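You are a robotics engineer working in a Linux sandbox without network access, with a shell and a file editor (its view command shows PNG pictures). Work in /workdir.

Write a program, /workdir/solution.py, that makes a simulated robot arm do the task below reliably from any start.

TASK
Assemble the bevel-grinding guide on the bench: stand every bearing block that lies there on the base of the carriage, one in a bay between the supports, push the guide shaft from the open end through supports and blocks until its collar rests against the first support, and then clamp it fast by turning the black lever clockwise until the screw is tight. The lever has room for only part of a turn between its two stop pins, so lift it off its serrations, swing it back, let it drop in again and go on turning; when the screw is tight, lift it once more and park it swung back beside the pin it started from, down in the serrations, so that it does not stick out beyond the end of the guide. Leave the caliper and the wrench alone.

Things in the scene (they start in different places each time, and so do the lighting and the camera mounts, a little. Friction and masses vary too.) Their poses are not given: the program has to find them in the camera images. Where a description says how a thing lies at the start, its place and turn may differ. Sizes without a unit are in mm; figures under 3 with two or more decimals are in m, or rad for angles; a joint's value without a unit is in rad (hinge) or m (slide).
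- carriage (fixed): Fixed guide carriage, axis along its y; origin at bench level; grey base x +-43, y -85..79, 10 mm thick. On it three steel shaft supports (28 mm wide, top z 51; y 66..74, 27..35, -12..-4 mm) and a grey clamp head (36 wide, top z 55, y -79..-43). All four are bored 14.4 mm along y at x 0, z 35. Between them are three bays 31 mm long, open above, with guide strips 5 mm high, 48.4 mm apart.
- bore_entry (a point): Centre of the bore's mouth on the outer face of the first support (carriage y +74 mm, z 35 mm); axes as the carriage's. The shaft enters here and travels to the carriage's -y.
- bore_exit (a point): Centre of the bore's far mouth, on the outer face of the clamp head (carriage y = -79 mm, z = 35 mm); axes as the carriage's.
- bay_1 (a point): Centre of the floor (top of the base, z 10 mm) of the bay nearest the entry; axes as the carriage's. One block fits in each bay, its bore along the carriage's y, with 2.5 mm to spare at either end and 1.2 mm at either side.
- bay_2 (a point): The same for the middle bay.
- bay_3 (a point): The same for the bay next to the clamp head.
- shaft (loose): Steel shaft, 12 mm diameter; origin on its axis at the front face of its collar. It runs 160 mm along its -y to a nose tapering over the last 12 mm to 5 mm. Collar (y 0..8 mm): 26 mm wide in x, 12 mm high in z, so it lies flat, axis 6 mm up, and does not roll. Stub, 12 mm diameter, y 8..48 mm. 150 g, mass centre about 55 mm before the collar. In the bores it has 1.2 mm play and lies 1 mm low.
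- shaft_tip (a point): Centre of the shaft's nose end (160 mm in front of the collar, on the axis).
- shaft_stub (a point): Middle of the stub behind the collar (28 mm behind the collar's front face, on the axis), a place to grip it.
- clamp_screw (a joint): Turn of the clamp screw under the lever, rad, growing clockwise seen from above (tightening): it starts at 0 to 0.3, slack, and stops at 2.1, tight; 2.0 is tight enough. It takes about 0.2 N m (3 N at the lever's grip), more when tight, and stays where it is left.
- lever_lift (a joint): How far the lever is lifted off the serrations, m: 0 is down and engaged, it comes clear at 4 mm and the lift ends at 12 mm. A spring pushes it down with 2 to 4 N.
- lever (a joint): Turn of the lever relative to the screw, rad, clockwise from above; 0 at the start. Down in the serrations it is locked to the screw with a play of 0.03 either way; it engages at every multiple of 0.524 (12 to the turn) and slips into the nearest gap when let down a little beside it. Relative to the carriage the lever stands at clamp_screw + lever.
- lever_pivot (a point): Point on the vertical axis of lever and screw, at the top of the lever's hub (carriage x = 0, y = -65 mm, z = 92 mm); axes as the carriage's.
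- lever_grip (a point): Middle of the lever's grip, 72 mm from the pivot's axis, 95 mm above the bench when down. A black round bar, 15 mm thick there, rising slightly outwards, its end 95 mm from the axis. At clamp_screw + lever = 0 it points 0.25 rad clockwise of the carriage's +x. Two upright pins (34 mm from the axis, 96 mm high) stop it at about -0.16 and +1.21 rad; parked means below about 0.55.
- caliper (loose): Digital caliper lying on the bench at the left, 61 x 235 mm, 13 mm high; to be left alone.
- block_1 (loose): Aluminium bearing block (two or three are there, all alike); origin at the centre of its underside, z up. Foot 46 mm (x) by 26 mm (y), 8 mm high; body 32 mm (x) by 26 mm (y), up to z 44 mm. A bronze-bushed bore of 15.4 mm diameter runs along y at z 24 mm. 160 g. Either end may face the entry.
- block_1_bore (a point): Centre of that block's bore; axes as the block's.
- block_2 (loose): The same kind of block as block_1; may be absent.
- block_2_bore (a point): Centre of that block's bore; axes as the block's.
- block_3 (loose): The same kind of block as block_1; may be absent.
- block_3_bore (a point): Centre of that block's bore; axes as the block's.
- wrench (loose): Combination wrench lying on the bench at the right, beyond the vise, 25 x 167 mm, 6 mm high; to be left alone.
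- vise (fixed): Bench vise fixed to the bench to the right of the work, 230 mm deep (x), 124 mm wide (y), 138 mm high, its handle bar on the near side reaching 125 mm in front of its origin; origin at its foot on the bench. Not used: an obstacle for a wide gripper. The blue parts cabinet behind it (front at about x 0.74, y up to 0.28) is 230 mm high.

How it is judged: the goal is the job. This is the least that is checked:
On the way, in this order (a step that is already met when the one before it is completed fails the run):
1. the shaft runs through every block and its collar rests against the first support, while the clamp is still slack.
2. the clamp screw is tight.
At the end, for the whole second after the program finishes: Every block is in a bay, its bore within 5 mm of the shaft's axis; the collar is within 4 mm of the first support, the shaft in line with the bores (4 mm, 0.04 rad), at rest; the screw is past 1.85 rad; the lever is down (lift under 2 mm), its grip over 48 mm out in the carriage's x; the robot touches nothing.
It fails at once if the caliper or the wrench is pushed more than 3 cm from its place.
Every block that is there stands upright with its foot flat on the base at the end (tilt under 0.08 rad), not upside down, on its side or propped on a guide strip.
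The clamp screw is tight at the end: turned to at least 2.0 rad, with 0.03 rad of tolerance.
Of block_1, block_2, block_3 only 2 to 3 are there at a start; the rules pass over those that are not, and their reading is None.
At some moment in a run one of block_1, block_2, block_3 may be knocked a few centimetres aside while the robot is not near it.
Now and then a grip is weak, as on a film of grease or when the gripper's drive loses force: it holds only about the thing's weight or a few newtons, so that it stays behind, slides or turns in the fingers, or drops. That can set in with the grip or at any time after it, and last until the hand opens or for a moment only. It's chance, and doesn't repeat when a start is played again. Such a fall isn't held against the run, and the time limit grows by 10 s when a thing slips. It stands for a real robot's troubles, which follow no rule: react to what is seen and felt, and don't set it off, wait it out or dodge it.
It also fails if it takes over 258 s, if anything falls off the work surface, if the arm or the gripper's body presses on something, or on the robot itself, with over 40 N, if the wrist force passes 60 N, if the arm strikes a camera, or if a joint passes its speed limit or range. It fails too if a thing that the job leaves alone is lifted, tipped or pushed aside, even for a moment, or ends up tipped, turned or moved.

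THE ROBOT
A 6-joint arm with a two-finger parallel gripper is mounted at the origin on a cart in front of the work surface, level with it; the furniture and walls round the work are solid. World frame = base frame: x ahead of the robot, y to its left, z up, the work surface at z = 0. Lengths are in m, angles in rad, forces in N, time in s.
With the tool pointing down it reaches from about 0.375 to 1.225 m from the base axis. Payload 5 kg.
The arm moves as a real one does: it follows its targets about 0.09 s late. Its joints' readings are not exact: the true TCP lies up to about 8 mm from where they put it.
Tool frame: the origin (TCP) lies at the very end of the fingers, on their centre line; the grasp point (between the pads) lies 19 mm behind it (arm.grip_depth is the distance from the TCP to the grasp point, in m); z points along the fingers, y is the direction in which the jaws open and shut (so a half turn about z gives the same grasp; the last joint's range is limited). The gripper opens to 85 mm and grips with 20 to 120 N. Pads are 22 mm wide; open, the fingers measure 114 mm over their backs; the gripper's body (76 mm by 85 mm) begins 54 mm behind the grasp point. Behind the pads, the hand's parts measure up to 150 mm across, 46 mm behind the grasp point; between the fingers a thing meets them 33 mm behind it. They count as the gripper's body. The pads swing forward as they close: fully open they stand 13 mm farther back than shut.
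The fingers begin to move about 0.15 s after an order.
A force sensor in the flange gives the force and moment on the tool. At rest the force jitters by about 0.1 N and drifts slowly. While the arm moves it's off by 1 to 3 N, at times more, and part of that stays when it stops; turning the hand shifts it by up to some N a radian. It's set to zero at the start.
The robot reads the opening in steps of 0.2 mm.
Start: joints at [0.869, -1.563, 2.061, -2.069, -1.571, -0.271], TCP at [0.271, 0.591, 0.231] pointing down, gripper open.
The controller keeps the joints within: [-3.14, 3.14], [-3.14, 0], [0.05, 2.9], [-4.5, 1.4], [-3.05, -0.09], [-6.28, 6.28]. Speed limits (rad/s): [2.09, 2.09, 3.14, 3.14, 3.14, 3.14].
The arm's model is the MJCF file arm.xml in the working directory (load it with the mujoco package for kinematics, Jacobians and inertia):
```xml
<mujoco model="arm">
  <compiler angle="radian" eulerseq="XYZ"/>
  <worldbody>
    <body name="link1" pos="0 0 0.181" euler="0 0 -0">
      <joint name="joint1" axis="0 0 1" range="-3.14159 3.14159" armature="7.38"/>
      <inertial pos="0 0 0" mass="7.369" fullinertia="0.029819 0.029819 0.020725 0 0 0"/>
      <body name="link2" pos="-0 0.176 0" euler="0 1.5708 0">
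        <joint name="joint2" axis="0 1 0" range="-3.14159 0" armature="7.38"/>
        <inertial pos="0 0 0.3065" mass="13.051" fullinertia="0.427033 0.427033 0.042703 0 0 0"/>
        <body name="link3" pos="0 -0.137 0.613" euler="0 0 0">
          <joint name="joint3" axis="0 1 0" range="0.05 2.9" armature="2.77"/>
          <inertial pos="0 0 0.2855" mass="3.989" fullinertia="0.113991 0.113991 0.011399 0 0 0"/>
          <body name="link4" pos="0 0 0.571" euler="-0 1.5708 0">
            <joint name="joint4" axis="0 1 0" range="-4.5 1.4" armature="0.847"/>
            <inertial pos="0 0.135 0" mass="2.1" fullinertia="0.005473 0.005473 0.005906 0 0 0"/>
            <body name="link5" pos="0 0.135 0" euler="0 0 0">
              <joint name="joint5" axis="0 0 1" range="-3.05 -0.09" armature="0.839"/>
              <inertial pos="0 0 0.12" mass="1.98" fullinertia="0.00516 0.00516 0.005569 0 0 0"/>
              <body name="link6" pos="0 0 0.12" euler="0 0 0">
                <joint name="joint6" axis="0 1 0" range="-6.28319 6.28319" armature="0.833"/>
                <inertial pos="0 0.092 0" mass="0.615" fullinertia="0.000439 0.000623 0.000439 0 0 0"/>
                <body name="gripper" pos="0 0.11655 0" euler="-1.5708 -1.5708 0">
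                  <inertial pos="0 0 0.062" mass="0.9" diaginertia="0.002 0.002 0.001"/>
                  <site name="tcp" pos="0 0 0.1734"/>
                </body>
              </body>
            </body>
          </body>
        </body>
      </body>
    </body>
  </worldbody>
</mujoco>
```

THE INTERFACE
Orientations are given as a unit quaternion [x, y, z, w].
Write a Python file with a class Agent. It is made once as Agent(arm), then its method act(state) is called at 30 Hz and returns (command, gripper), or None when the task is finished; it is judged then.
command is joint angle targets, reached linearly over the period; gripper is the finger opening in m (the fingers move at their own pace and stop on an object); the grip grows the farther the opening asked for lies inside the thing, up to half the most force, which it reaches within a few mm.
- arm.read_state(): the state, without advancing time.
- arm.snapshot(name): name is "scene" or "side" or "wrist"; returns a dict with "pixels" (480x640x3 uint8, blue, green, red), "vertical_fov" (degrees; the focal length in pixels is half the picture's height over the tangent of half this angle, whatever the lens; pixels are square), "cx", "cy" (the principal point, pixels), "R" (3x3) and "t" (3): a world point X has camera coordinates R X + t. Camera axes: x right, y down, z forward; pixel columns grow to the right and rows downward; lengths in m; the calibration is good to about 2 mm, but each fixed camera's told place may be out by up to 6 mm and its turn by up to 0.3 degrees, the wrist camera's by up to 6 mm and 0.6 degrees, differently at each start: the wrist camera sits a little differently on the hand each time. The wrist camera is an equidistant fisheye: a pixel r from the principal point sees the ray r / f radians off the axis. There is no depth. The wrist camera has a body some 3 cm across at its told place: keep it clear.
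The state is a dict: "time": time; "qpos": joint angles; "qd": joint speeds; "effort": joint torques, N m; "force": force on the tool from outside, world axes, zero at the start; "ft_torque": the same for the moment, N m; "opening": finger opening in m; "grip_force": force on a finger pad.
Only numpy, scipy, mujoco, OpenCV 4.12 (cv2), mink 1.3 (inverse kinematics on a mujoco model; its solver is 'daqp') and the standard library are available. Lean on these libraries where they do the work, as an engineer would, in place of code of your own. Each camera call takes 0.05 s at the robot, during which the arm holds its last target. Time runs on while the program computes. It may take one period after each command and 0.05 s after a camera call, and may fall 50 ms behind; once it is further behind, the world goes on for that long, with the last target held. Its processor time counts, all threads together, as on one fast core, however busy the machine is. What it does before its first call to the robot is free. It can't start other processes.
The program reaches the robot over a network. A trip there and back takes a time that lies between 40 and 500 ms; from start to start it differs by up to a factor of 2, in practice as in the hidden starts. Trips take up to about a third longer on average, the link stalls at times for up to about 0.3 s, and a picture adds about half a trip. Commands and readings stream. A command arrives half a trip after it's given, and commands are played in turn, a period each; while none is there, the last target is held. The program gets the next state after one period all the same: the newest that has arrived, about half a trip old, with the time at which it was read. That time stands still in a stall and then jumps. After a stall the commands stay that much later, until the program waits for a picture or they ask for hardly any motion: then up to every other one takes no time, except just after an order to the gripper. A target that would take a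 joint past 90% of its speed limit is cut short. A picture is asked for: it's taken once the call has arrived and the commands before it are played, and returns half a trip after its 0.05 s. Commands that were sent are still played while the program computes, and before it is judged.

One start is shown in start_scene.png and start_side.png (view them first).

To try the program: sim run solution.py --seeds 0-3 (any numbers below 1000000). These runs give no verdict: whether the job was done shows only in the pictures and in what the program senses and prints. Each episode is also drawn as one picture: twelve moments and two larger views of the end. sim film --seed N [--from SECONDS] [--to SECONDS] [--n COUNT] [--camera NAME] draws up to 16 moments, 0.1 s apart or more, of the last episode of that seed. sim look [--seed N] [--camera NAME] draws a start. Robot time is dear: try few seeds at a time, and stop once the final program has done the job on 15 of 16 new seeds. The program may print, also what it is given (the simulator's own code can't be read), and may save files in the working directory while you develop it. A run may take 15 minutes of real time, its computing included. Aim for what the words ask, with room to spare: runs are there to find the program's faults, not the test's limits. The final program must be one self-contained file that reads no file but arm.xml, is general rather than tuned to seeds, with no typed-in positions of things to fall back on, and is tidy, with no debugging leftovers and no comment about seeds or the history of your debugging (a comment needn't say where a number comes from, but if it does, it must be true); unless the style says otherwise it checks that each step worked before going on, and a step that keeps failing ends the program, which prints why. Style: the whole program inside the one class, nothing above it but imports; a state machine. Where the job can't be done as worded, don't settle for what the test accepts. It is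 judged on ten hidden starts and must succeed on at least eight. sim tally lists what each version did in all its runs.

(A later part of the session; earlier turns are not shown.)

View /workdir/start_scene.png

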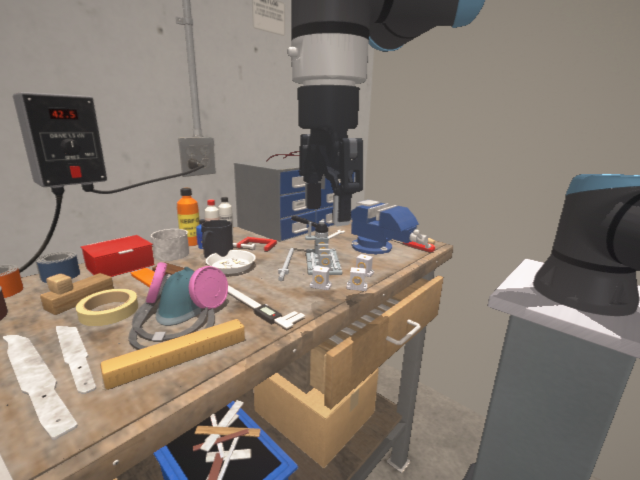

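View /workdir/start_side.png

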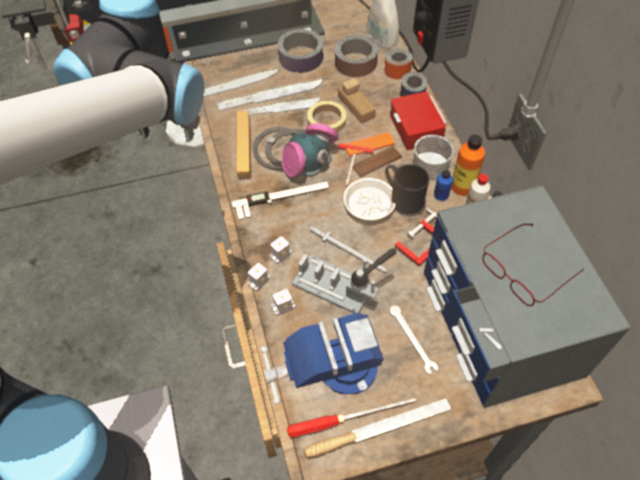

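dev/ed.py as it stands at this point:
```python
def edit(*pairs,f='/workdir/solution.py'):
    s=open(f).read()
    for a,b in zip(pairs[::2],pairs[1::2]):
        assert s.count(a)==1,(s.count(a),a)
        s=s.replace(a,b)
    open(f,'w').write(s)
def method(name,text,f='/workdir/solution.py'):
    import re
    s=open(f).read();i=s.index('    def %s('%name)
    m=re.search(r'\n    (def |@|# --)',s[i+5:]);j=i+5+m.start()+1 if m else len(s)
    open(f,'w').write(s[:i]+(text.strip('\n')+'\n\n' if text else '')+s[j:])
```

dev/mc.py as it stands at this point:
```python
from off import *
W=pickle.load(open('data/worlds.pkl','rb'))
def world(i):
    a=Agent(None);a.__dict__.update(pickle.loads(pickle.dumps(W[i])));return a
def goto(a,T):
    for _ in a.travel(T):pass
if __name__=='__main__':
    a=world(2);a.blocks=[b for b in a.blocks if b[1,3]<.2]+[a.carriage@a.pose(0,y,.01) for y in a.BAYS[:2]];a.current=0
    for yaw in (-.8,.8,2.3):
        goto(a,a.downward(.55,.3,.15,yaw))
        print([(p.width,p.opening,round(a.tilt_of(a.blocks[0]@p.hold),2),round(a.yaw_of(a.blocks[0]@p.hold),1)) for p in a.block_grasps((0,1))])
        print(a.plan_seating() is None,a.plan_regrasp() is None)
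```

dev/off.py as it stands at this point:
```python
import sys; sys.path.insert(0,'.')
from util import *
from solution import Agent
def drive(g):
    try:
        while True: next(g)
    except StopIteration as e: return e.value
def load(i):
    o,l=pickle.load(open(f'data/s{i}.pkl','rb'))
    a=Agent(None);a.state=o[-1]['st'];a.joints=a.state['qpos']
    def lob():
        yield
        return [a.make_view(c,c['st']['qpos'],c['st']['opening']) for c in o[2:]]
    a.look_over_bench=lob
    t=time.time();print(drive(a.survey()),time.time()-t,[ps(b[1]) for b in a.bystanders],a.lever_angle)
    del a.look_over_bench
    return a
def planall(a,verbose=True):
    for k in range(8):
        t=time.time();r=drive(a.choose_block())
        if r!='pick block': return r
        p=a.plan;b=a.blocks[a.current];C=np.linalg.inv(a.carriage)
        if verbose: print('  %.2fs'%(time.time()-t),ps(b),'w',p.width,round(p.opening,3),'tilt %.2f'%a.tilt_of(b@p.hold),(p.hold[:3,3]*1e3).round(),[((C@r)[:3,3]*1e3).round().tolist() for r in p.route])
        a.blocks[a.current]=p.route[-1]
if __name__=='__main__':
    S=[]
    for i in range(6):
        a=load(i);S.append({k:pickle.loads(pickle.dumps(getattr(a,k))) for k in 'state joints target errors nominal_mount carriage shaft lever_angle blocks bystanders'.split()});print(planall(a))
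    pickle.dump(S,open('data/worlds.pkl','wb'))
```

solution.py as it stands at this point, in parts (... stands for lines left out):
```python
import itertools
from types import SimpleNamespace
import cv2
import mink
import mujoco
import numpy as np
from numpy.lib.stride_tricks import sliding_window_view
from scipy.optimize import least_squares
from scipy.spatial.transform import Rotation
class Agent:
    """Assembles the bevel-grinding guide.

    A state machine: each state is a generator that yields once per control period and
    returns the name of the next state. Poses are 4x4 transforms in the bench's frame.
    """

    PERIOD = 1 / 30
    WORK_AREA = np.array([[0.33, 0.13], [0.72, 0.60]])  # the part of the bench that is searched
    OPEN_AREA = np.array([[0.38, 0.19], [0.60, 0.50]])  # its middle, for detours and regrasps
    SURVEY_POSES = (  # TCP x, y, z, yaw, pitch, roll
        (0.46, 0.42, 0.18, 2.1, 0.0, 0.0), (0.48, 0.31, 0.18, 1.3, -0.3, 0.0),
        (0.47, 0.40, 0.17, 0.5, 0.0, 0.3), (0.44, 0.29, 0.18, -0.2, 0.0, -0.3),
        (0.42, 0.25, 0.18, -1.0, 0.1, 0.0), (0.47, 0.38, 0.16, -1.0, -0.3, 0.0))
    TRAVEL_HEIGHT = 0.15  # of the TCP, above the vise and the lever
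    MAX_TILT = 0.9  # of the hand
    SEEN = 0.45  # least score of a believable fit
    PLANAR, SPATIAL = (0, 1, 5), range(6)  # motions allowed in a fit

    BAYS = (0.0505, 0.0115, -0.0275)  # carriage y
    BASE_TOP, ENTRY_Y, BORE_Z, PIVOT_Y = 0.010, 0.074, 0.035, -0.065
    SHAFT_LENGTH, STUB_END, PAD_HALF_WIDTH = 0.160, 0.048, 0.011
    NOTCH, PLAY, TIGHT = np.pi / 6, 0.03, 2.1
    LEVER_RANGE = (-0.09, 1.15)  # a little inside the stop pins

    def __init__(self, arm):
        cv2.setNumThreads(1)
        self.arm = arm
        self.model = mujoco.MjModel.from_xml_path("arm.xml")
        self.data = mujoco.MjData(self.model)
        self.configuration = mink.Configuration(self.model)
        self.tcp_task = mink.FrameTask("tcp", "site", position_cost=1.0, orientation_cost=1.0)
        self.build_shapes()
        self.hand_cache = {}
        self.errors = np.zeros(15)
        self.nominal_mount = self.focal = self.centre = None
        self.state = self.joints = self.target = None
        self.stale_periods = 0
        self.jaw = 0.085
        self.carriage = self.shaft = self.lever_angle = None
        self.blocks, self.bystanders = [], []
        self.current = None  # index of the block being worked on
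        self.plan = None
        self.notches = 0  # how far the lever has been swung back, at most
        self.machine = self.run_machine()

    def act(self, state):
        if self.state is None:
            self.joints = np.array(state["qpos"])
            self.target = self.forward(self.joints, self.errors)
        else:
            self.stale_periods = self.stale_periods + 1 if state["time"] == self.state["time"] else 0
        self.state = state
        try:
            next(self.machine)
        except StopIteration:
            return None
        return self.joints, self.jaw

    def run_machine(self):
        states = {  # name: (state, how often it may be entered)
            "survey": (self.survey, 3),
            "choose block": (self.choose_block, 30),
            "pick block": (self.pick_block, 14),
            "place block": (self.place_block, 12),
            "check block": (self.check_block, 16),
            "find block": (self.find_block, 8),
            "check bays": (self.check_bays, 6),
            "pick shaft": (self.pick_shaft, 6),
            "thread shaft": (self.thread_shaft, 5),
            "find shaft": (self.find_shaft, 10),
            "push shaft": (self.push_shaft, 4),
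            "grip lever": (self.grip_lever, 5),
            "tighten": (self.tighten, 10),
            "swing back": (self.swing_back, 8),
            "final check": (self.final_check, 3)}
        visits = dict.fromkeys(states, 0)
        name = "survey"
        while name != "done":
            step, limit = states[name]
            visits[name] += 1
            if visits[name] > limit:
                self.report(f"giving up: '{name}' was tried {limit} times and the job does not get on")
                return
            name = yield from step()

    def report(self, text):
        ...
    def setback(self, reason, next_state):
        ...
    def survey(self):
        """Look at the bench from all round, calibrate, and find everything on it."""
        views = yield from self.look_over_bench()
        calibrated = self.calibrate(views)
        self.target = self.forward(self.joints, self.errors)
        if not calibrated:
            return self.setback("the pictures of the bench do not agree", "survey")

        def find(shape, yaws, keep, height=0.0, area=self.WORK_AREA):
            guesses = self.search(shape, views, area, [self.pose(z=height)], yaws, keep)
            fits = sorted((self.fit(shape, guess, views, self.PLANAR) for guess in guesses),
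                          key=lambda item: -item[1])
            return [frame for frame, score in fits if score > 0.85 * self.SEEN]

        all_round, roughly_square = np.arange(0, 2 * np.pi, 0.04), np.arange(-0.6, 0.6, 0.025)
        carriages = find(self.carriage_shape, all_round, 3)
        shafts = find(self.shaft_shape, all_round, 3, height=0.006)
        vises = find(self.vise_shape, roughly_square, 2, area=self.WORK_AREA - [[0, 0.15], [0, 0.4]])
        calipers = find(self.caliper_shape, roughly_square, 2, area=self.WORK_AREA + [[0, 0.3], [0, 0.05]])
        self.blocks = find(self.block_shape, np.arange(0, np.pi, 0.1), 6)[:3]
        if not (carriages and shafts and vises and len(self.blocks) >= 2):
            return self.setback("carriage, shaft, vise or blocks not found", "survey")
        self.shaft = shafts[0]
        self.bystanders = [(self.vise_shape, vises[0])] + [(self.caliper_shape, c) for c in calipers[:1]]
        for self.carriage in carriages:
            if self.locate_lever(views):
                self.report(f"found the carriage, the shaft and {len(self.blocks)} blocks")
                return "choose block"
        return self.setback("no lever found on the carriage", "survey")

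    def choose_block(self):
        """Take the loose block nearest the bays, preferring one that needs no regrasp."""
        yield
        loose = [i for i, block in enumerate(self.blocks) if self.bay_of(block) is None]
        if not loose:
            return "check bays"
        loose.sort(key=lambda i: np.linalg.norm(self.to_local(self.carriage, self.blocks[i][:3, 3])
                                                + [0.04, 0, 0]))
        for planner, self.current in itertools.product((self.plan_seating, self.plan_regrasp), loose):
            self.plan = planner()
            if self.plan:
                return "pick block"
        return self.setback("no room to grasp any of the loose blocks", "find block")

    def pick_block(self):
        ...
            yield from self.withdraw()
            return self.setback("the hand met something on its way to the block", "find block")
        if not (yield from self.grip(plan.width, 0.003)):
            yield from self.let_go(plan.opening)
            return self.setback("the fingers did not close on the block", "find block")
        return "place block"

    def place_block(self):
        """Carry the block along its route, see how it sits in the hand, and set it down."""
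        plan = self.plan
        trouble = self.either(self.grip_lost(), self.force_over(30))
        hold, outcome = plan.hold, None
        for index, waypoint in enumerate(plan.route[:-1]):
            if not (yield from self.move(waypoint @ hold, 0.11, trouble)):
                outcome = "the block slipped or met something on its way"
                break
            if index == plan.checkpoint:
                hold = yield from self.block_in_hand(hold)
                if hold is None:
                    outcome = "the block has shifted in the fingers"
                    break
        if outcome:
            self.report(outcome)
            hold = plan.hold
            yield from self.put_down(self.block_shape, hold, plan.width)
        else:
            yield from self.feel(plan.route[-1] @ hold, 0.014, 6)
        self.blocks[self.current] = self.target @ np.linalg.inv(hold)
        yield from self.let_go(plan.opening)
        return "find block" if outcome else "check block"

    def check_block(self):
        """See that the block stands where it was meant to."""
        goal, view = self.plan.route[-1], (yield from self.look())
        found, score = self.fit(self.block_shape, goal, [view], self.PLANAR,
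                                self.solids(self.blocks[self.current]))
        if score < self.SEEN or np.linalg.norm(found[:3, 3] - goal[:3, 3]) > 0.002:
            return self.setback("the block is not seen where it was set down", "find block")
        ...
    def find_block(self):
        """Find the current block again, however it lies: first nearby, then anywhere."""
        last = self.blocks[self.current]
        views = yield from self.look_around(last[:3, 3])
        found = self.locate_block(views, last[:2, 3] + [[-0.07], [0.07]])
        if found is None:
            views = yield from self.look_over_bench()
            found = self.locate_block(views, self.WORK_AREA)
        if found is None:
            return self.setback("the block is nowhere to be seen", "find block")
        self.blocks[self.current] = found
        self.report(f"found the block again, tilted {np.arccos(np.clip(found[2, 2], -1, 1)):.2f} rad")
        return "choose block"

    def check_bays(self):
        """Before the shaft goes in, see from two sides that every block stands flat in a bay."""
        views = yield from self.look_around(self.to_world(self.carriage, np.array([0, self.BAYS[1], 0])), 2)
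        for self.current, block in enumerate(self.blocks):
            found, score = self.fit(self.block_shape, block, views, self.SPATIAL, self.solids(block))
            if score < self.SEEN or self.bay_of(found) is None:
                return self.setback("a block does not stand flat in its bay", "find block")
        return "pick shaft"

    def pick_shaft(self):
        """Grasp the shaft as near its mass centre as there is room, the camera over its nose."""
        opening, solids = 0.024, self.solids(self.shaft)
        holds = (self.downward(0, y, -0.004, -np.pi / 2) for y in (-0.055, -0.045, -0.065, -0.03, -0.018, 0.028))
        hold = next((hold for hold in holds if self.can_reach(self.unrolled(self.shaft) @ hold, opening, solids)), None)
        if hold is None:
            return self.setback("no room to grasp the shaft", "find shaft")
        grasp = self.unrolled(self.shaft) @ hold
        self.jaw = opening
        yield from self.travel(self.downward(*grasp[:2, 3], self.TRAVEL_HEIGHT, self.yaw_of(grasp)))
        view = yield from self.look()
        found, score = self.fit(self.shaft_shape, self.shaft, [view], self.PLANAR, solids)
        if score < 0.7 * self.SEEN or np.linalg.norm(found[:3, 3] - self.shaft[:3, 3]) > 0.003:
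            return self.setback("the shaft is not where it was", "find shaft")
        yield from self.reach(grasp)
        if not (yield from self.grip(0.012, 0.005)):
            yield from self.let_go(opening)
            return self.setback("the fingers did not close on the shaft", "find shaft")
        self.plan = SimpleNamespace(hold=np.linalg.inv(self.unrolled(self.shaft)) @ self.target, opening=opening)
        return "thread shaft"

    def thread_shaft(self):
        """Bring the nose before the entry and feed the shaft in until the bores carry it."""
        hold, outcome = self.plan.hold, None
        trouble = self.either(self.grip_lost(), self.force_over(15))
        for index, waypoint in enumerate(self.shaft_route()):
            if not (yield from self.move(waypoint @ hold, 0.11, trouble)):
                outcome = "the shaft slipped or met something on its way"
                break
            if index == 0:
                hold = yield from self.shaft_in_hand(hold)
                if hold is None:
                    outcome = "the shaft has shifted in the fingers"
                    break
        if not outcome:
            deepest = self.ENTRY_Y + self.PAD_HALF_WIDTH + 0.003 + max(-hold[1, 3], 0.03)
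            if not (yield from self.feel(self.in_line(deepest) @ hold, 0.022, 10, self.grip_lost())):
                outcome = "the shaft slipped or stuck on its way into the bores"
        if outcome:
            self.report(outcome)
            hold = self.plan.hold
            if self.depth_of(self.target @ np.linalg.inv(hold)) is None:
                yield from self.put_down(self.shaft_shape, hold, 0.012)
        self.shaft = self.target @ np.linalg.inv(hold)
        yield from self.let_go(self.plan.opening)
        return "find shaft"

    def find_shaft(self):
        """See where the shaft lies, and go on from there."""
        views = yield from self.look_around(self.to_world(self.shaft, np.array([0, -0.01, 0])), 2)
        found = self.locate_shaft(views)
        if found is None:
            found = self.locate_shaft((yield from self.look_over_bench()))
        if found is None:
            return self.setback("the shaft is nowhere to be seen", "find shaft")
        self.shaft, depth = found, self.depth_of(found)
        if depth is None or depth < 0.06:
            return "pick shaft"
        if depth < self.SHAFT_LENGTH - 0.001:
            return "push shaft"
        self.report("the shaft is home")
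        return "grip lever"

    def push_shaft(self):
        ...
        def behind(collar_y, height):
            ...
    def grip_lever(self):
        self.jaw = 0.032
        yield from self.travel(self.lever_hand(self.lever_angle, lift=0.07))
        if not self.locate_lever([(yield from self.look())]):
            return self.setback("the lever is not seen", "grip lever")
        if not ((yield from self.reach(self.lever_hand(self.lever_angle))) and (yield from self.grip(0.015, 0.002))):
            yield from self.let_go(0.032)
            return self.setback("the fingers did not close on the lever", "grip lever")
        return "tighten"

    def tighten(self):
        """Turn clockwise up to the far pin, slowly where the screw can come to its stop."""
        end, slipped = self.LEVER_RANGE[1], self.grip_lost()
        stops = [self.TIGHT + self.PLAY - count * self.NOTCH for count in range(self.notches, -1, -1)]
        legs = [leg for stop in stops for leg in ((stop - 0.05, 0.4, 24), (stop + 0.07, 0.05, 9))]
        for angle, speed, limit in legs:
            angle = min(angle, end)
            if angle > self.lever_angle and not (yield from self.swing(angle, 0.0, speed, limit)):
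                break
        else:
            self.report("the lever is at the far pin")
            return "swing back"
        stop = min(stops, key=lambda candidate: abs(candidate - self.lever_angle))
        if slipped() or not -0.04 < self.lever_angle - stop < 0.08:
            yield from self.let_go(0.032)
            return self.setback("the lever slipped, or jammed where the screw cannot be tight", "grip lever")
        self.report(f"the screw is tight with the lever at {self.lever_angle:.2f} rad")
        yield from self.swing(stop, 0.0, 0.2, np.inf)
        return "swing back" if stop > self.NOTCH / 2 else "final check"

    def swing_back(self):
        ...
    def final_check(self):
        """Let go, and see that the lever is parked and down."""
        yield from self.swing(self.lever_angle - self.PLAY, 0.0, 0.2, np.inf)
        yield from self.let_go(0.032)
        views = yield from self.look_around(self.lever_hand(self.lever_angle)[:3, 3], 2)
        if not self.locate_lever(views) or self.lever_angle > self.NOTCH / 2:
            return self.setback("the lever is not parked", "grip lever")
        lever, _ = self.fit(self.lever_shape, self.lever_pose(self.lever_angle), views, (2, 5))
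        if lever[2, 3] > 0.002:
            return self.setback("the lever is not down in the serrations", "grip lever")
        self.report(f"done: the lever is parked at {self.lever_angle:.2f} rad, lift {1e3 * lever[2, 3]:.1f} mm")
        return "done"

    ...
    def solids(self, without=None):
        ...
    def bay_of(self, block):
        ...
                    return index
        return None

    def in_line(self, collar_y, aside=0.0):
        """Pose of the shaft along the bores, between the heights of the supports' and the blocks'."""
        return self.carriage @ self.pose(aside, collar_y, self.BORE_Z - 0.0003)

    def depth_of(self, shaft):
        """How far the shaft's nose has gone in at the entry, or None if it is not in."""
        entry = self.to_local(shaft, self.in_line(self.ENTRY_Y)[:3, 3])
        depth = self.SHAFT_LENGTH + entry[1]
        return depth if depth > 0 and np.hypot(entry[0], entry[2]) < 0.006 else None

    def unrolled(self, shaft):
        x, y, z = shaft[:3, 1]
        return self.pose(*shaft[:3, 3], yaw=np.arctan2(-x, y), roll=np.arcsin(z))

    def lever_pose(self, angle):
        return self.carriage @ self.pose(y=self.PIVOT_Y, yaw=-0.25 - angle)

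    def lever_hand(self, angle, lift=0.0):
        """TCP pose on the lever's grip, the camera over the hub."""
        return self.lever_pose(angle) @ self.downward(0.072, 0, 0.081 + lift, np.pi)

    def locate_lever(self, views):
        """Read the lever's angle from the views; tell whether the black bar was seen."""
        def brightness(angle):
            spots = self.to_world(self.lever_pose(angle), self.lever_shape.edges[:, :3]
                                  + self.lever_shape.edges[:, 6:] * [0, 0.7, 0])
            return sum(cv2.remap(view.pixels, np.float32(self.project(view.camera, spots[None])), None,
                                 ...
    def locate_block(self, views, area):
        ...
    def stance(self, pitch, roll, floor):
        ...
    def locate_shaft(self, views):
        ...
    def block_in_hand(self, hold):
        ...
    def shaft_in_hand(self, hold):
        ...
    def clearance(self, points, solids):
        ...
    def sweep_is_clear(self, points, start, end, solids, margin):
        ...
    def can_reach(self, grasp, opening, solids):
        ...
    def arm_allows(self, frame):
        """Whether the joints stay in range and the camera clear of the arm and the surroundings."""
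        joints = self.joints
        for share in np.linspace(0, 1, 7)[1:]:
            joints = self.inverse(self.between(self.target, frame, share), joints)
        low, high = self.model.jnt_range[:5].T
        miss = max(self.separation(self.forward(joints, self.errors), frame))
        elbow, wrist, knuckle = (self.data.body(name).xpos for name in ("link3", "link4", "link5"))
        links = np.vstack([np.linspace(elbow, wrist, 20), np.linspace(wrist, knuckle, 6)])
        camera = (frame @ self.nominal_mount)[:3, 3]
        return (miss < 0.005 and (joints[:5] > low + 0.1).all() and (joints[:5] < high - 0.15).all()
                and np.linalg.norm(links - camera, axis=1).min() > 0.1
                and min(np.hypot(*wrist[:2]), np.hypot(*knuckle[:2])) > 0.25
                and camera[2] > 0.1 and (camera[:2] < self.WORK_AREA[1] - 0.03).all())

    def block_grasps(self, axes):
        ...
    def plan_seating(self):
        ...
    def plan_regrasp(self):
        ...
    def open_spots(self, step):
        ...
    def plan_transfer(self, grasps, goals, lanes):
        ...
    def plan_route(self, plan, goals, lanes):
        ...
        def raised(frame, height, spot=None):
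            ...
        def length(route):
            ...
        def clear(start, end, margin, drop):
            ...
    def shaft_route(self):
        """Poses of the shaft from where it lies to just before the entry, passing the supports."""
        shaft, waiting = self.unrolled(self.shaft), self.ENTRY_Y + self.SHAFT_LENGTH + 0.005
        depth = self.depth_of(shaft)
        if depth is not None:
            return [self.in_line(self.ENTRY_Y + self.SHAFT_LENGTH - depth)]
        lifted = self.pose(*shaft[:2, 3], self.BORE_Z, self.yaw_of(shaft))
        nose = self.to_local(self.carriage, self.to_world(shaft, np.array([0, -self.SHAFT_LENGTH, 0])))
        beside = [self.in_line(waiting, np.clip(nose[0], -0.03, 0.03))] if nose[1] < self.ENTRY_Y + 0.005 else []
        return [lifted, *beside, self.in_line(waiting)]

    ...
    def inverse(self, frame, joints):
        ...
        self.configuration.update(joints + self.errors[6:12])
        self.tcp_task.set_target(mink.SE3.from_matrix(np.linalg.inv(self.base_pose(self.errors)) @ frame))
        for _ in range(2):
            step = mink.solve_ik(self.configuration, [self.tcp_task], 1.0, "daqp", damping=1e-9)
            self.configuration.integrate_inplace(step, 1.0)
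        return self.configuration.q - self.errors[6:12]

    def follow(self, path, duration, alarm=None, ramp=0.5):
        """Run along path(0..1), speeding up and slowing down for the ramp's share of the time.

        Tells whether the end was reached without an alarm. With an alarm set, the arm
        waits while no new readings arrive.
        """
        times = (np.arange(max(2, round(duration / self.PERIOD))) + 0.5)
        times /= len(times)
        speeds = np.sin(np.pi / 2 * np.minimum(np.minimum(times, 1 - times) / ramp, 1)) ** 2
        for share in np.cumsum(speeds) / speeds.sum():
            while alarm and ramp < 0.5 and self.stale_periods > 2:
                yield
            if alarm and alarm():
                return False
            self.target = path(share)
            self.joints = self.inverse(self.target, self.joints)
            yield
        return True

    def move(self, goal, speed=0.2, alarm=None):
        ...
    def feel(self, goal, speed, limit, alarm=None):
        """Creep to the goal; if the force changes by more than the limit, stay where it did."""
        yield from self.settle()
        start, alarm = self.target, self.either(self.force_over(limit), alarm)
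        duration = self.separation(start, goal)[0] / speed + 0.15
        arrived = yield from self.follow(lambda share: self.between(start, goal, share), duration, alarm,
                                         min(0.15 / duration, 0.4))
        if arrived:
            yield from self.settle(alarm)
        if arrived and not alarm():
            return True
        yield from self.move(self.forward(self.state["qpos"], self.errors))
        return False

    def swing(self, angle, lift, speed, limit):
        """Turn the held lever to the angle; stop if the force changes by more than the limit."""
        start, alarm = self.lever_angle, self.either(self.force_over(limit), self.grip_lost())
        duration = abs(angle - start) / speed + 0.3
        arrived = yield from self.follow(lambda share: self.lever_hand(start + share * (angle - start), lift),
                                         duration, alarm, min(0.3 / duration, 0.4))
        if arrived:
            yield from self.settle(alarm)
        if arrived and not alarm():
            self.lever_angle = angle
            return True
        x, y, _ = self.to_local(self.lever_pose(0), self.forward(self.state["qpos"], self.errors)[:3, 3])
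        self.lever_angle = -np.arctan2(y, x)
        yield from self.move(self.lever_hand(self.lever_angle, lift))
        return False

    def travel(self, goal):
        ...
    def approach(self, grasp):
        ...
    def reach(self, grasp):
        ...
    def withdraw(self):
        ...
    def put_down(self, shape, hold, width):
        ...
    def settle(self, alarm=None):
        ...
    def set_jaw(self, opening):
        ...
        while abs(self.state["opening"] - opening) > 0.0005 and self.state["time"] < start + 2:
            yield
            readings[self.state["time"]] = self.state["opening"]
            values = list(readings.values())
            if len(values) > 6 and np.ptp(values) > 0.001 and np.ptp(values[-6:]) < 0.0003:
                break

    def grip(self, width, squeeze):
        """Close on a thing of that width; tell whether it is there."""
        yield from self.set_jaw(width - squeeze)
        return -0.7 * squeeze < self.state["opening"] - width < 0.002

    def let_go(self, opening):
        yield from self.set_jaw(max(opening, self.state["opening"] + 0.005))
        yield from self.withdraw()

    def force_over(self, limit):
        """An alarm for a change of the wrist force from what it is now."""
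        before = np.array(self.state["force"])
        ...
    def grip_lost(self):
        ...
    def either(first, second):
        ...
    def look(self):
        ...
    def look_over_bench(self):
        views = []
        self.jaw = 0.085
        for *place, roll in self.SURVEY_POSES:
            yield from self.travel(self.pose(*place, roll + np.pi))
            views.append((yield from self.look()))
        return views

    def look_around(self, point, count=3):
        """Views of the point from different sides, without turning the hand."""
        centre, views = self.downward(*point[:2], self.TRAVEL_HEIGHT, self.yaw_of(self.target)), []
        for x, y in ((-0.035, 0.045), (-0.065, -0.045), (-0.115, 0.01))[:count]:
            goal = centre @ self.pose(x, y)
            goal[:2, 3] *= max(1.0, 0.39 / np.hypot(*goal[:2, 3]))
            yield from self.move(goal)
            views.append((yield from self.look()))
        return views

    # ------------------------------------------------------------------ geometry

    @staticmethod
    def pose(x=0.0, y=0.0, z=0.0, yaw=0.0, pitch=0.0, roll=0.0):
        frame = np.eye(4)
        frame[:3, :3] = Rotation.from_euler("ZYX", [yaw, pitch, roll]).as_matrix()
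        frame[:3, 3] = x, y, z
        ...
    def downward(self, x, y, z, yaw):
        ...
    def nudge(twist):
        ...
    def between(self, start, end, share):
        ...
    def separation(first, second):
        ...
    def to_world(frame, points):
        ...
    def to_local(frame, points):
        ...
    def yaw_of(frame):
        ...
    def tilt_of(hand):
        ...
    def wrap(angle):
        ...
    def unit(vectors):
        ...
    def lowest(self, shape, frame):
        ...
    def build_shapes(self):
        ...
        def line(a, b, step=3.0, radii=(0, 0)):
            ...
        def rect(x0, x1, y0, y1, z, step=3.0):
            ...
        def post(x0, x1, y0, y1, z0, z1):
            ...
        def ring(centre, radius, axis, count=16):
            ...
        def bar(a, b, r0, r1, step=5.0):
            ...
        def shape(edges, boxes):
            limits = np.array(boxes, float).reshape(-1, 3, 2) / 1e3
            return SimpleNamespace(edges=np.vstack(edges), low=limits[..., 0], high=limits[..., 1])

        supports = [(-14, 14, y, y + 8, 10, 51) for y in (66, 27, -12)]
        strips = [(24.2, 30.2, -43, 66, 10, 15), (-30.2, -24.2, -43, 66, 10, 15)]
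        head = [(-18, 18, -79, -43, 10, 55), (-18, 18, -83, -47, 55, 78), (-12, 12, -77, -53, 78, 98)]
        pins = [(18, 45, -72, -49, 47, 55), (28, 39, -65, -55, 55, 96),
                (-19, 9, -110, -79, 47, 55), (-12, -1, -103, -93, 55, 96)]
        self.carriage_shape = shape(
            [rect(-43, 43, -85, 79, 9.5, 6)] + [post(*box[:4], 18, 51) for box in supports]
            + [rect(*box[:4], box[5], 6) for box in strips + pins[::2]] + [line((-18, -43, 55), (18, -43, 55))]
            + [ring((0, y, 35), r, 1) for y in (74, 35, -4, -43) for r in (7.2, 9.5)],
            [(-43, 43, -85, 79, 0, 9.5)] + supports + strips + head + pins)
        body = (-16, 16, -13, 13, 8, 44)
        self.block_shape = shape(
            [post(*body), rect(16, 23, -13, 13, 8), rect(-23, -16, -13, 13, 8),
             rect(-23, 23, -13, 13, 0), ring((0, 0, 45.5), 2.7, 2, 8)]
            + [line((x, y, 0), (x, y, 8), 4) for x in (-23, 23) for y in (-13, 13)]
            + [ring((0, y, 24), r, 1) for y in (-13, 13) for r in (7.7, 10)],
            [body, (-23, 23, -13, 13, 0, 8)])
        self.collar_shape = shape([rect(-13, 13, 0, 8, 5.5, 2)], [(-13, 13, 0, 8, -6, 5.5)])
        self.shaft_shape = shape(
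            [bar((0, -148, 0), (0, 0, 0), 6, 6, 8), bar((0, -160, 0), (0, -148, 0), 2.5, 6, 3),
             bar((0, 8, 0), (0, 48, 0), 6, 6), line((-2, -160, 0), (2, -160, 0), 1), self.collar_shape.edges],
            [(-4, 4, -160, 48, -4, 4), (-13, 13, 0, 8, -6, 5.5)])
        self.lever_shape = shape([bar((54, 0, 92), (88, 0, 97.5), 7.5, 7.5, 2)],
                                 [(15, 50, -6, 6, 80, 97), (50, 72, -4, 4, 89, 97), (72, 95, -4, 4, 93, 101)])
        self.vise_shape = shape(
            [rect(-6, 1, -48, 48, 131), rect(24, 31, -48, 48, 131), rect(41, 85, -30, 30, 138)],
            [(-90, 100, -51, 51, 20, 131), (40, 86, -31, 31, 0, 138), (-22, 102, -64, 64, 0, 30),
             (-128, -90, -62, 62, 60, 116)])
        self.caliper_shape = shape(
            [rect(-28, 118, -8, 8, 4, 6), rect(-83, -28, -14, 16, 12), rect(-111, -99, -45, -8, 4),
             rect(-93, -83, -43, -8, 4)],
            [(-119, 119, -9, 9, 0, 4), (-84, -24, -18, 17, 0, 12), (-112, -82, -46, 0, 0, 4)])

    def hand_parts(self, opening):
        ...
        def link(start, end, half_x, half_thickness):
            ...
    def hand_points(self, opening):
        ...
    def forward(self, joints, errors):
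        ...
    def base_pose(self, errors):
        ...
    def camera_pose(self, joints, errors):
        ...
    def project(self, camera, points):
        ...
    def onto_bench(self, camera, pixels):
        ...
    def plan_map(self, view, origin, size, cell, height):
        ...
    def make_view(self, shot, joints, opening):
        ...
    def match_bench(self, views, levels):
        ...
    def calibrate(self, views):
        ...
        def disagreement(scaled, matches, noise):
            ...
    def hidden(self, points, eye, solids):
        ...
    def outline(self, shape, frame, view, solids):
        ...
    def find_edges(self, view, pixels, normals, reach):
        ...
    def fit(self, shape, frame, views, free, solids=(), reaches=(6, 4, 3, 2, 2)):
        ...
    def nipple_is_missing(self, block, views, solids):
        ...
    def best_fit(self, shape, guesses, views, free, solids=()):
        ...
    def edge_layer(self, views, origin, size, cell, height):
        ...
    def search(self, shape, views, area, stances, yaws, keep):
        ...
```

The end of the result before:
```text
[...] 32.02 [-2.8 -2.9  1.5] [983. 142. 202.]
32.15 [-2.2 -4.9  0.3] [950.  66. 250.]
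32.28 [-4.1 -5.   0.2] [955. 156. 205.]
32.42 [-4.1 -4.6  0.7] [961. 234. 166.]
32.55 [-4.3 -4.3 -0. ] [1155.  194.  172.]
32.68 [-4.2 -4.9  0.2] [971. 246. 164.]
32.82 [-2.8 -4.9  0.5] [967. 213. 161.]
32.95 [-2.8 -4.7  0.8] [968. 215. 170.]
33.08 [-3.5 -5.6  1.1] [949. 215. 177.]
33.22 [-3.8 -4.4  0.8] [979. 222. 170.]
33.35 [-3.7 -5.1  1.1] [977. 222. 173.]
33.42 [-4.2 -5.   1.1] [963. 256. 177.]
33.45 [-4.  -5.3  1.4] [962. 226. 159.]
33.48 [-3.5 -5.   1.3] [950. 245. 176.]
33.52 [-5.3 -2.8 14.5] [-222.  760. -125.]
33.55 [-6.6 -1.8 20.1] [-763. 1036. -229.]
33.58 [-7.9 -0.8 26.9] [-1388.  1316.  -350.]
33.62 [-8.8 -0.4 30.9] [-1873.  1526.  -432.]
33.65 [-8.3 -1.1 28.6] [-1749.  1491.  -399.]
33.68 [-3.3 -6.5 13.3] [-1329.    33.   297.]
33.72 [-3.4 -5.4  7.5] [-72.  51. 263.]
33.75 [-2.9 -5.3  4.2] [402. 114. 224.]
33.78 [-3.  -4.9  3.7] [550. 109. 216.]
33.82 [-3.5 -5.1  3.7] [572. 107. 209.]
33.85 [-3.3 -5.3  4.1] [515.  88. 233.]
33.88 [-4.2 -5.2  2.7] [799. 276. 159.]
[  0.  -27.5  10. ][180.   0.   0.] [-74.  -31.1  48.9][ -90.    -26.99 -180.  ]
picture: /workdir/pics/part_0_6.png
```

```bash
cd /workdir/dev; python3 - <<'E'
from ed import *
method('place_block','''
    def place_block(self):
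        """Carry the block along its route, see how it sits in the hand, and set it down."""
        plan, trouble = self.plan, None
        hold, alarm = plan.hold, self.either(self.force_over(30), self.hand_is_empty)
        for index, waypoint in enumerate(plan.route[:-1]):
            if not (yield from self.move(waypoint @ hold, 0.1, alarm)):
                trouble = "the block dropped or met something on its way"
                break
            if index == plan.checkpoint or self.slipped:
                seen = yield from self.block_in_hand(plan.hold)
                self.slipped = self.grip_is_weak()
                if seen is None or self.slipped:
                    trouble = "the block has slipped in the fingers"
                    break
                hold = seen
                yield from self.move(waypoint @ hold)
        if not trouble:
            yield from self.feel(plan.route[-1] @ hold, 0.01, 5)
        self.blocks[self.current] = self.measured_pose() @ np.linalg.inv(hold)
        if trouble:
            self.report(trouble)
            yield from self.put_down(self.block_shape, plan.hold)
        yield from self.let_go(plan.opening)
        return "find block" if trouble else "check block"
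''')
method('thread_shaft','''
    def thread_shaft(self):
        """Bring the nose before the entry and feed the shaft in until the bores carry it."""
        plan, alarm = self.plan, self.either(self.force_over(15), self.hand_is_empty)
        for index, waypoint in enumerate(self.shaft_route()):
            plan.way_back.insert(0, self.target)
            if not (yield from self.move(waypoint @ plan.hold, 0.11, alarm)) or self.slipped:
                return self.setback("the shaft slipped or met something on its way", "return shaft")
            if index == 0:
                seen = yield from self.shaft_in_hand(plan.hold)
                if seen is None:
                    return self.setback("the shaft has slipped in the fingers", "return shaft")
                plan.hold = seen
        deepest = self.ENTRY_Y + self.PAD_HALF_WIDTH + 0.003 + max(-plan.hold[1, 3], 0.03)
        yield from self.feel(self.in_line(deepest) @ plan.hold, 0.022, 9, self.hand_is_empty)
        self.shaft = self.target @ np.linalg.inv(plan.hold)
        if self.depth_of(self.shaft) < self.CARRIED_DEPTH:
            return self.setback("the shaft slipped or stuck on its way into the bores", "return shaft")
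        yield from self.let_go(plan.opening)
        return "find shaft"

    def return_shaft(self):
        """Take a badly held shaft back to where it lay, away from the bench's edge and the caliper."""
        plan = self.plan
        if self.depth_of(self.target @ np.linalg.inv(plan.hold)) > 0:
            yield from self.feel(plan.start @ plan.hold, 0.025, 30, self.hand_is_empty)
        if self.depth_of(self.target @ np.linalg.inv(plan.hold)) == 0:
            for frame in plan.way_back[:-1]:
                yield from self.move(frame, 0.1, self.hand_is_empty)
            yield from self.feel(plan.way_back[-1], 0.012, 5, self.hand_is_empty)
        self.shaft = self.target @ np.linalg.inv(plan.hold)
        yield from self.let_go(plan.opening)
        return "find shaft"
''')
method('put_down','''
    def put_down(self, shape, hold):
        """If the fingers still have the thing, lower it until it rests on something."""
        height = self.lowest(shape, self.target @ np.linalg.inv(hold))
        yield from self.feel(self.pose(z=0.001 - height) @ self.target, 0.012, 5, self.hand_is_empty)
''')
method('grip','''
    def grip(self, width, squeeze):
        """Close on a thing of that width; tell whether it is held firmly."""
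        yield from self.set_jaw(width - squeeze)
        self.slipped = self.grip_is_weak()
        return not self.slipped and self.state["opening"] < width + 0.001
''')
method('grip_lost','''
    def grip_is_weak(self):
        return self.state["grip_force"] < 20

    def hand_is_empty(self):
        return self.grip_is_weak() and self.state["opening"] < self.jaw + 0.0008
''')
method('depth_of','''
    def depth_of(self, shaft):
        """How far the shaft's nose has gone in at the entry; 0 if it is not in."""
        entry = self.to_local(shaft, self.in_line(self.ENTRY_Y)[:3, 3])
        return max(self.SHAFT_LENGTH + entry[1], 0) if np.hypot(entry[0], entry[2]) < 0.006 else 0
''')
method('lever_hand','''
    def lever_hand(self, angle, lift=0.0):
        """TCP pose on the lever's grip. The hand leans inward, so it sweeps no more room than the lever."""
        return self.lever_pose(angle) @ self.pose(0.073, 0, 0.081 + lift, np.pi, -0.3, np.pi)
''')
method('look_around','''
    def look_around(self, point, count=3):
        """Views of the point from different sides, without turning the hand."""
        centre, views = self.downward(*point[:2], self.TRAVEL_HEIGHT, self.yaw_of(self.target)), []
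        for x, y in ((-0.035, 0.045), (-0.065, -0.045), (-0.115, 0.01))[:count]:
            goal = centre @ self.pose(x, y)
            spot = np.minimum(goal[:2, 3], self.WORK_AREA[1] - [0.09, 0.02])
            goal[:2, 3] = spot * max(1.0, 0.39 / np.hypot(*spot))
            yield from self.move(goal)
            views.append((yield from self.look()))
        return views
''')
s=open('../solution.py').read().replace('self.forward(self.state["qpos"], self.errors)','self.measured_pose()');open('../solution.py','w').write(s)
edit('''    def follow(''','''    def measured_pose(self):
        return self.forward(self.state["qpos"], self.errors)

    def aim(self, frame):
        self.target, self.joints = frame, self.inverse(frame, self.joints)

    def follow(''',
'''            self.target = path(share)
            self.joints = self.inverse(self.target, self.joints)
''','''            self.aim(path(share))
''',
"        yield from self.move(self.measured_pose())\n","        self.aim(self.measured_pose())\n        yield\n",
"        self.state = state\n","        self.state = state\n        self.slipped = self.slipped or self.grip_is_weak()\n",
"        self.jaw = 0.085\n        self.carriage","        self.jaw = 0.085\n        self.slipped = False  # the grip has been weak since it was last checked\n        self.carriage",
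'''            "find shaft"''','''            "return shaft": (self.return_shaft, 5),
            "find shaft"''',
"    NOTCH, PLAY","    CARRIED_DEPTH = 0.06  # from here on two supports carry the shaft\n    NOTCH, PLAY",
"if depth is None or depth < 0.06:","if depth < self.CARRIED_DEPTH:",
"if depth < self.SHAFT_LENGTH - 0.001:","if depth < self.SHAFT_LENGTH - 0.0015:",
"        if depth is not None:\n","        if depth > 0:\n",
'''        self.plan = SimpleNamespace(hold=np.linalg.inv(self.unrolled(self.shaft)) @ self.target, opening=opening)
''','''        self.plan = SimpleNamespace(hold=np.linalg.inv(self.unrolled(self.shaft)) @ self.target,
                                    opening=opening, route=self.shaft_route(), way_back=[])
''',
"enumerate(self.shaft_route())","enumerate(plan.route)","plan.start @","plan.route[-1] @",
"self.either(self.force_over(limit), self.grip_lost())","self.either(self.force_over(limit), lambda: self.slipped)",
"end, slipped = self.LEVER_RANGE[1], self.grip_lost()","end = self.LEVER_RANGE[1]",
"if slipped() or","if self.slipped or",
"self.look_around(self.lever_hand(self.lever_angle)[:3, 3], 2)","self.look_around(self.lever_pose(self.lever_angle)[:3, 3], 2)",
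"[[0.33, 0.13], [0.72, 0.60]])  # the part of the bench that is searched","[[0.33, 0.13], [0.71, 0.60]])  # the part of the bench that is searched and worked in",
"[0.60, 0.50]","[0.57, 0.50]",
"        self.bystanders = [(self.vise_shape, vises[0])] + [(self.caliper_shape, c) for c in calipers[:1]]\n",
"""        self.bystanders = [(self.fence_shape, self.pose(*self.WORK_AREA[1])), (self.vise_shape, vises[0]),
                           *((self.caliper_shape, caliper) for caliper in calipers[:1])]
""",
'''            [rect(-6, 1, -48, 48, 131), rect(24, 31, -48, 48, 131), rect(41, 85, -30, 30, 138)],
            [(-90, 100, -51, 51, 20, 131), (40, 86, -31, 31, 0, 138), (-22, 102, -64, 64, 0, 30),
             (-128, -90, -62, 62, 60, 116)])
''','''            [rect(-6, 1, -48, 48, 131), rect(24, 31, -48, 48, 131), rect(41, 85, -30, 30, 138),
             line((-42, 48, 130), (70, 48, 130)), line((-78, 48, 87), (-10, 48, 87)),
             line((-10, 48, 63), (95, 48, 63))],
            [(-85, 100, -48, 48, 20, 130), (40, 86, -31, 31, 0, 138), (-22, 102, -64, 64, 0, 30),
             (-126, -104, -60, 60, 70, 114)])
        self.fence_shape = shape(  # keeps the hand out of the clutter beyond the work area's far corner
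            [np.empty((0, 7))], [(0, 400, -800, 400, 0, 260), (-320, 400, 0, 400, 0, 130)])
''',
'''                and camera[2] > 0.1 and (camera[:2] < self.WORK_AREA[1] - 0.03).all())''',
'''                and camera[2] > 0.06 and self.clearance(camera + 0.015 * np.vstack([np.eye(3), -np.eye(3)]),
                                                        self.solids()) > 0.015)''')
E
cd ..; cat > dev/t6.py <<'E'
from mc import *
rng=np.random.default_rng(int(sys.argv[1]));res=[]
for k in range(int(sys.argv[2])):
    w=rng.integers(6);a=world(w);a.report=lambda t:None
    goto(a,a.downward(.5,.33,.15,rng.uniform(-3,3)))
    a.blocks=[a.carriage@a.pose(0,y,.01) for y in a.BAYS[:2]]
    while True:
        if sys.argv[3]=='vise': B=a.pose(rng.uniform(.365,.5),rng.uniform(.16,.215),0,rng.uniform(0,3.14))
        else: B=a.pose(rng.uniform(.365,.55),rng.uniform(.19,.5),0,rng.uniform(0,6.28))@a.stance(*[(0,0),(0,np.pi/2),(1.76,0),(np.pi,0)][int(sys.argv[3])],0)
        if a.clearance(a.to_world(B,a.block_shape.edges[:,:3]),a.solids())>.006: break
    a.blocks.append(B);t=time.time();ws=[]
    for n in range(5):
        r=drive(a.choose_block())
        if r!='pick block':break
        ws.append((a.plan.width,round(float(a.tilt_of(a.blocks[2]@a.plan.hold)),1),len(a.plan.route)));a.blocks[2]=a.plan.route[-1]
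    ok=r=='check bays';res.append((ok,len(ws),time.time()-t))
    if not ok or time.time()-t>4 or len(ws)>2: print(w,ps(B),r,ws,round(time.time()-t,1))
print(sys.argv[3],np.mean(res,0),np.max(res,0))
E
export OMP_NUM_THREADS=1; python3 dev/off.py | grep choose; (python3 dev/t6.py 0 80 vise > a1 & python3 dev/t6.py 0 80 0 > a2 & python3 dev/t6.py 0 30 1 > a3 & python3 dev/t6.py 0 30 2 > a4; wait); cat a1 a2 a3 a4
```

```text
choose block 5.304095029830933 ['[710. 600.   0.][0. 0. 0.]', '[469.3  89.9   0. ][-0.16  0.    0.  ]', '[487. 559.   0.][7.02 0.   0.  ]'] 0.19495146162361557
choose block 5.2312095165252686 ['[710. 600.   0.][0. 0. 0.]', '[468.9  90.    0. ][-0.35  0.    0.  ]', '[477.6 538.5   0. ][-6.98  0.    0.  ]'] 0.29449490958056584
choose block 5.5437798500061035 ['[710. 600.   0.][0. 0. 0.]', '[469.3  89.6   0. ][-0.31  0.    0.  ]', '[479.7 572.9   0. ][0.99 0.   0.  ]'] 0.23818612893172045
choose block 5.280613899230957 ['[710. 600.   0.][0. 0. 0.]', '[469.4  89.7   0. ][-0.22  0.    0.  ]', '[500.8 554.3   0. ][3.9 0.  0. ]'] 0.0963539017202268
choose block 5.0647947788238525 ['[710. 600.   0.][0. 0. 0.]', '[469.3  89.5   0. ][-0.33  0.    0.  ]', '[483.8 562.2   0. ][6.43 0.   0.  ]'] 0.04113699656287766
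choose block 5.304415225982666 ['[710. 600.   0.][0. 0. 0.]', '[469.   89.8   0. ][-0.18  0.    0.  ]', '[493.3 566.7   0. ][-3.35  0.    0.  ]'] 0.07542284679628514
5 [370.5 160.9   0. ][146.31   0.     0.  ] find block [] 0.6
0 [368.8 166.8   0. ][120.65   0.     0.  ] find block [] 1.1
vise [0.97 1.14 0.22] [1.   2.   1.12]
0 [1.   1.   0.25] [1.   1.   0.84]
5 [392.9 203.6  13. ][-67.37  -0.    90.  ] find block [] 0.2
3 [545.4 197.6  13. ][-97.46   0.    90.  ] find block [] 0.7
5 [389.5 218.   13. ][-118.7    0.    90. ] find block [] 1.0
1 [428.  270.1  13. ][32.65  0.   90.  ] find block [] 0.6
2 [418.2 458.1  13. ][-27.7   0.   90. ] find block [] 0.9
3 [369.7 403.   13. ][-175.5    0.    90. ] find block [] 0.9
0 [368.3 470.9  13. ][24.  0. 90.] find block [] 0.7
4 [438.4 327.1  13. ][-65.63   0.    90.  ] find block [] 0.8
4 [361.8 426.1  13. ][149.46   0.    90.  ] find block [] 0.9
2 [356.4 322.5  13. ][28.29  0.   90.  ] find block [] 0.9
1 [510.  192.3  13. ][137.01   0.    90.  ] find block [] 0.6
3 [438.9 288.   13. ][-49.43   0.    90.  ] find block [] 1.3
5 [464.4 239.4  13. ][-6.68  0.   90.  ] find block [] 0.3
3 [400.4 344.1  13. ][-92.26   0.    90.  ] find block [] 1.0
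1 [365.1 433.8  13. ][31.58  0.   90.  ] find block [] 0.7
1 [394.8 226.7  13. ][-47.37   0.    90.  ] find block [] 0.3
1 [0.47 0.47 0.61] [1.   1.   1.32]
5 [364.3 215.1  24.1][ 112.63   79.16 -180.  ] find block [] 0.6
3 [526.4 221.8  24.1][  82.54   79.16 -180.  ] find block [] 0.5
5 [380.6 247.5  24.1][ 61.3   79.16 180.  ] find block [] 0.7
1 [375.6 469.2  24.1][ 103.21   79.16 -180.  ] find block [] 0.9
1 [363.2 276.7  24.1][-125.93   79.16  180.  ] find block [] 0.9
1 [421.6 239.9  24.1][-147.35   79.16 -180.  ] find block [] 0.8
3 [469.1 259.6  24.1][158.99  79.16 180.  ] find block [] 0.8
3 [365.2 394.6  24.1][153.61  79.16 180.  ] find block [] 0.9
2 [473.2 336.6  24.1][ 43.16  79.16 180.  ] find block [] 1.0
2 [452.3 375.2  24.1][ 102.74   79.16 -180.  ] find block [] 0.7
0 [346.3 460.3  24.1][173.05  79.16 180.  ] find block [] 0.9
2 [375.9 505.3  24.1][ 140.21   79.16 -180.  ] find block [] 1.2
2 [388.9 448.6  24.1][152.3   79.16 180.  ] find block [] 0.8
4 [388.8 431.1  24.1][ 41.06  79.16 180.  ] find block [] 1.0
3 [389.5 426.7  24.1][  4.5   79.16 180.  ] find block [] 0.9
0 [357.5 442.   24.1][-156.     79.16 -180.  ] find block [] 0.8
3 [406.4 444.   24.1][ -98.73   79.16 -180.  ] find block [] 0.8
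2 [438.7 378.9  24.1][ 19.37  79.16 180.  ] find block [] 1.3
4 [409.4 337.7  24.1][114.37  79.16 180.  ] find block [] 1.0
4 [461.7 435.9  24.1][-127.66   79.16 -180.  ] find block [] 1.1
4 [391.6 434.1  24.1][-30.54  79.16 180.  ] find block [] 1.2
2 [347.8 292.9  24.1][-151.71   79.16 -180.  ] find block [] 1.3
1 [540.8 193.7  24.1][-42.99  79.16 180.  ] find block [] 0.8
3 [408.1 290.1  24.1][130.57  79.16 180.  ] find block [] 1.0
3 [390.6 482.8  24.1][112.29  79.16 180.  ] find block [] 1.1
5 [542.6 498.6  24.1][ 89.23  79.16 180.  ] find block [] 1.2
3 [395.9 418.8  24.1][  77.13   79.16 -180.  ] find block [] 0.9
5 [458.2 480.3  24.1][ 22.    79.16 180.  ] find block [] 1.2
4 [526.2 504.8  24.1][ 32.25  79.16 180.  ] find block [] 1.1
3 [392.4 378.2  24.1][-109.8    79.16  180.  ] find block [] 1.4
2 [0.   0.   0.96] [0.   0.   1.35]
```

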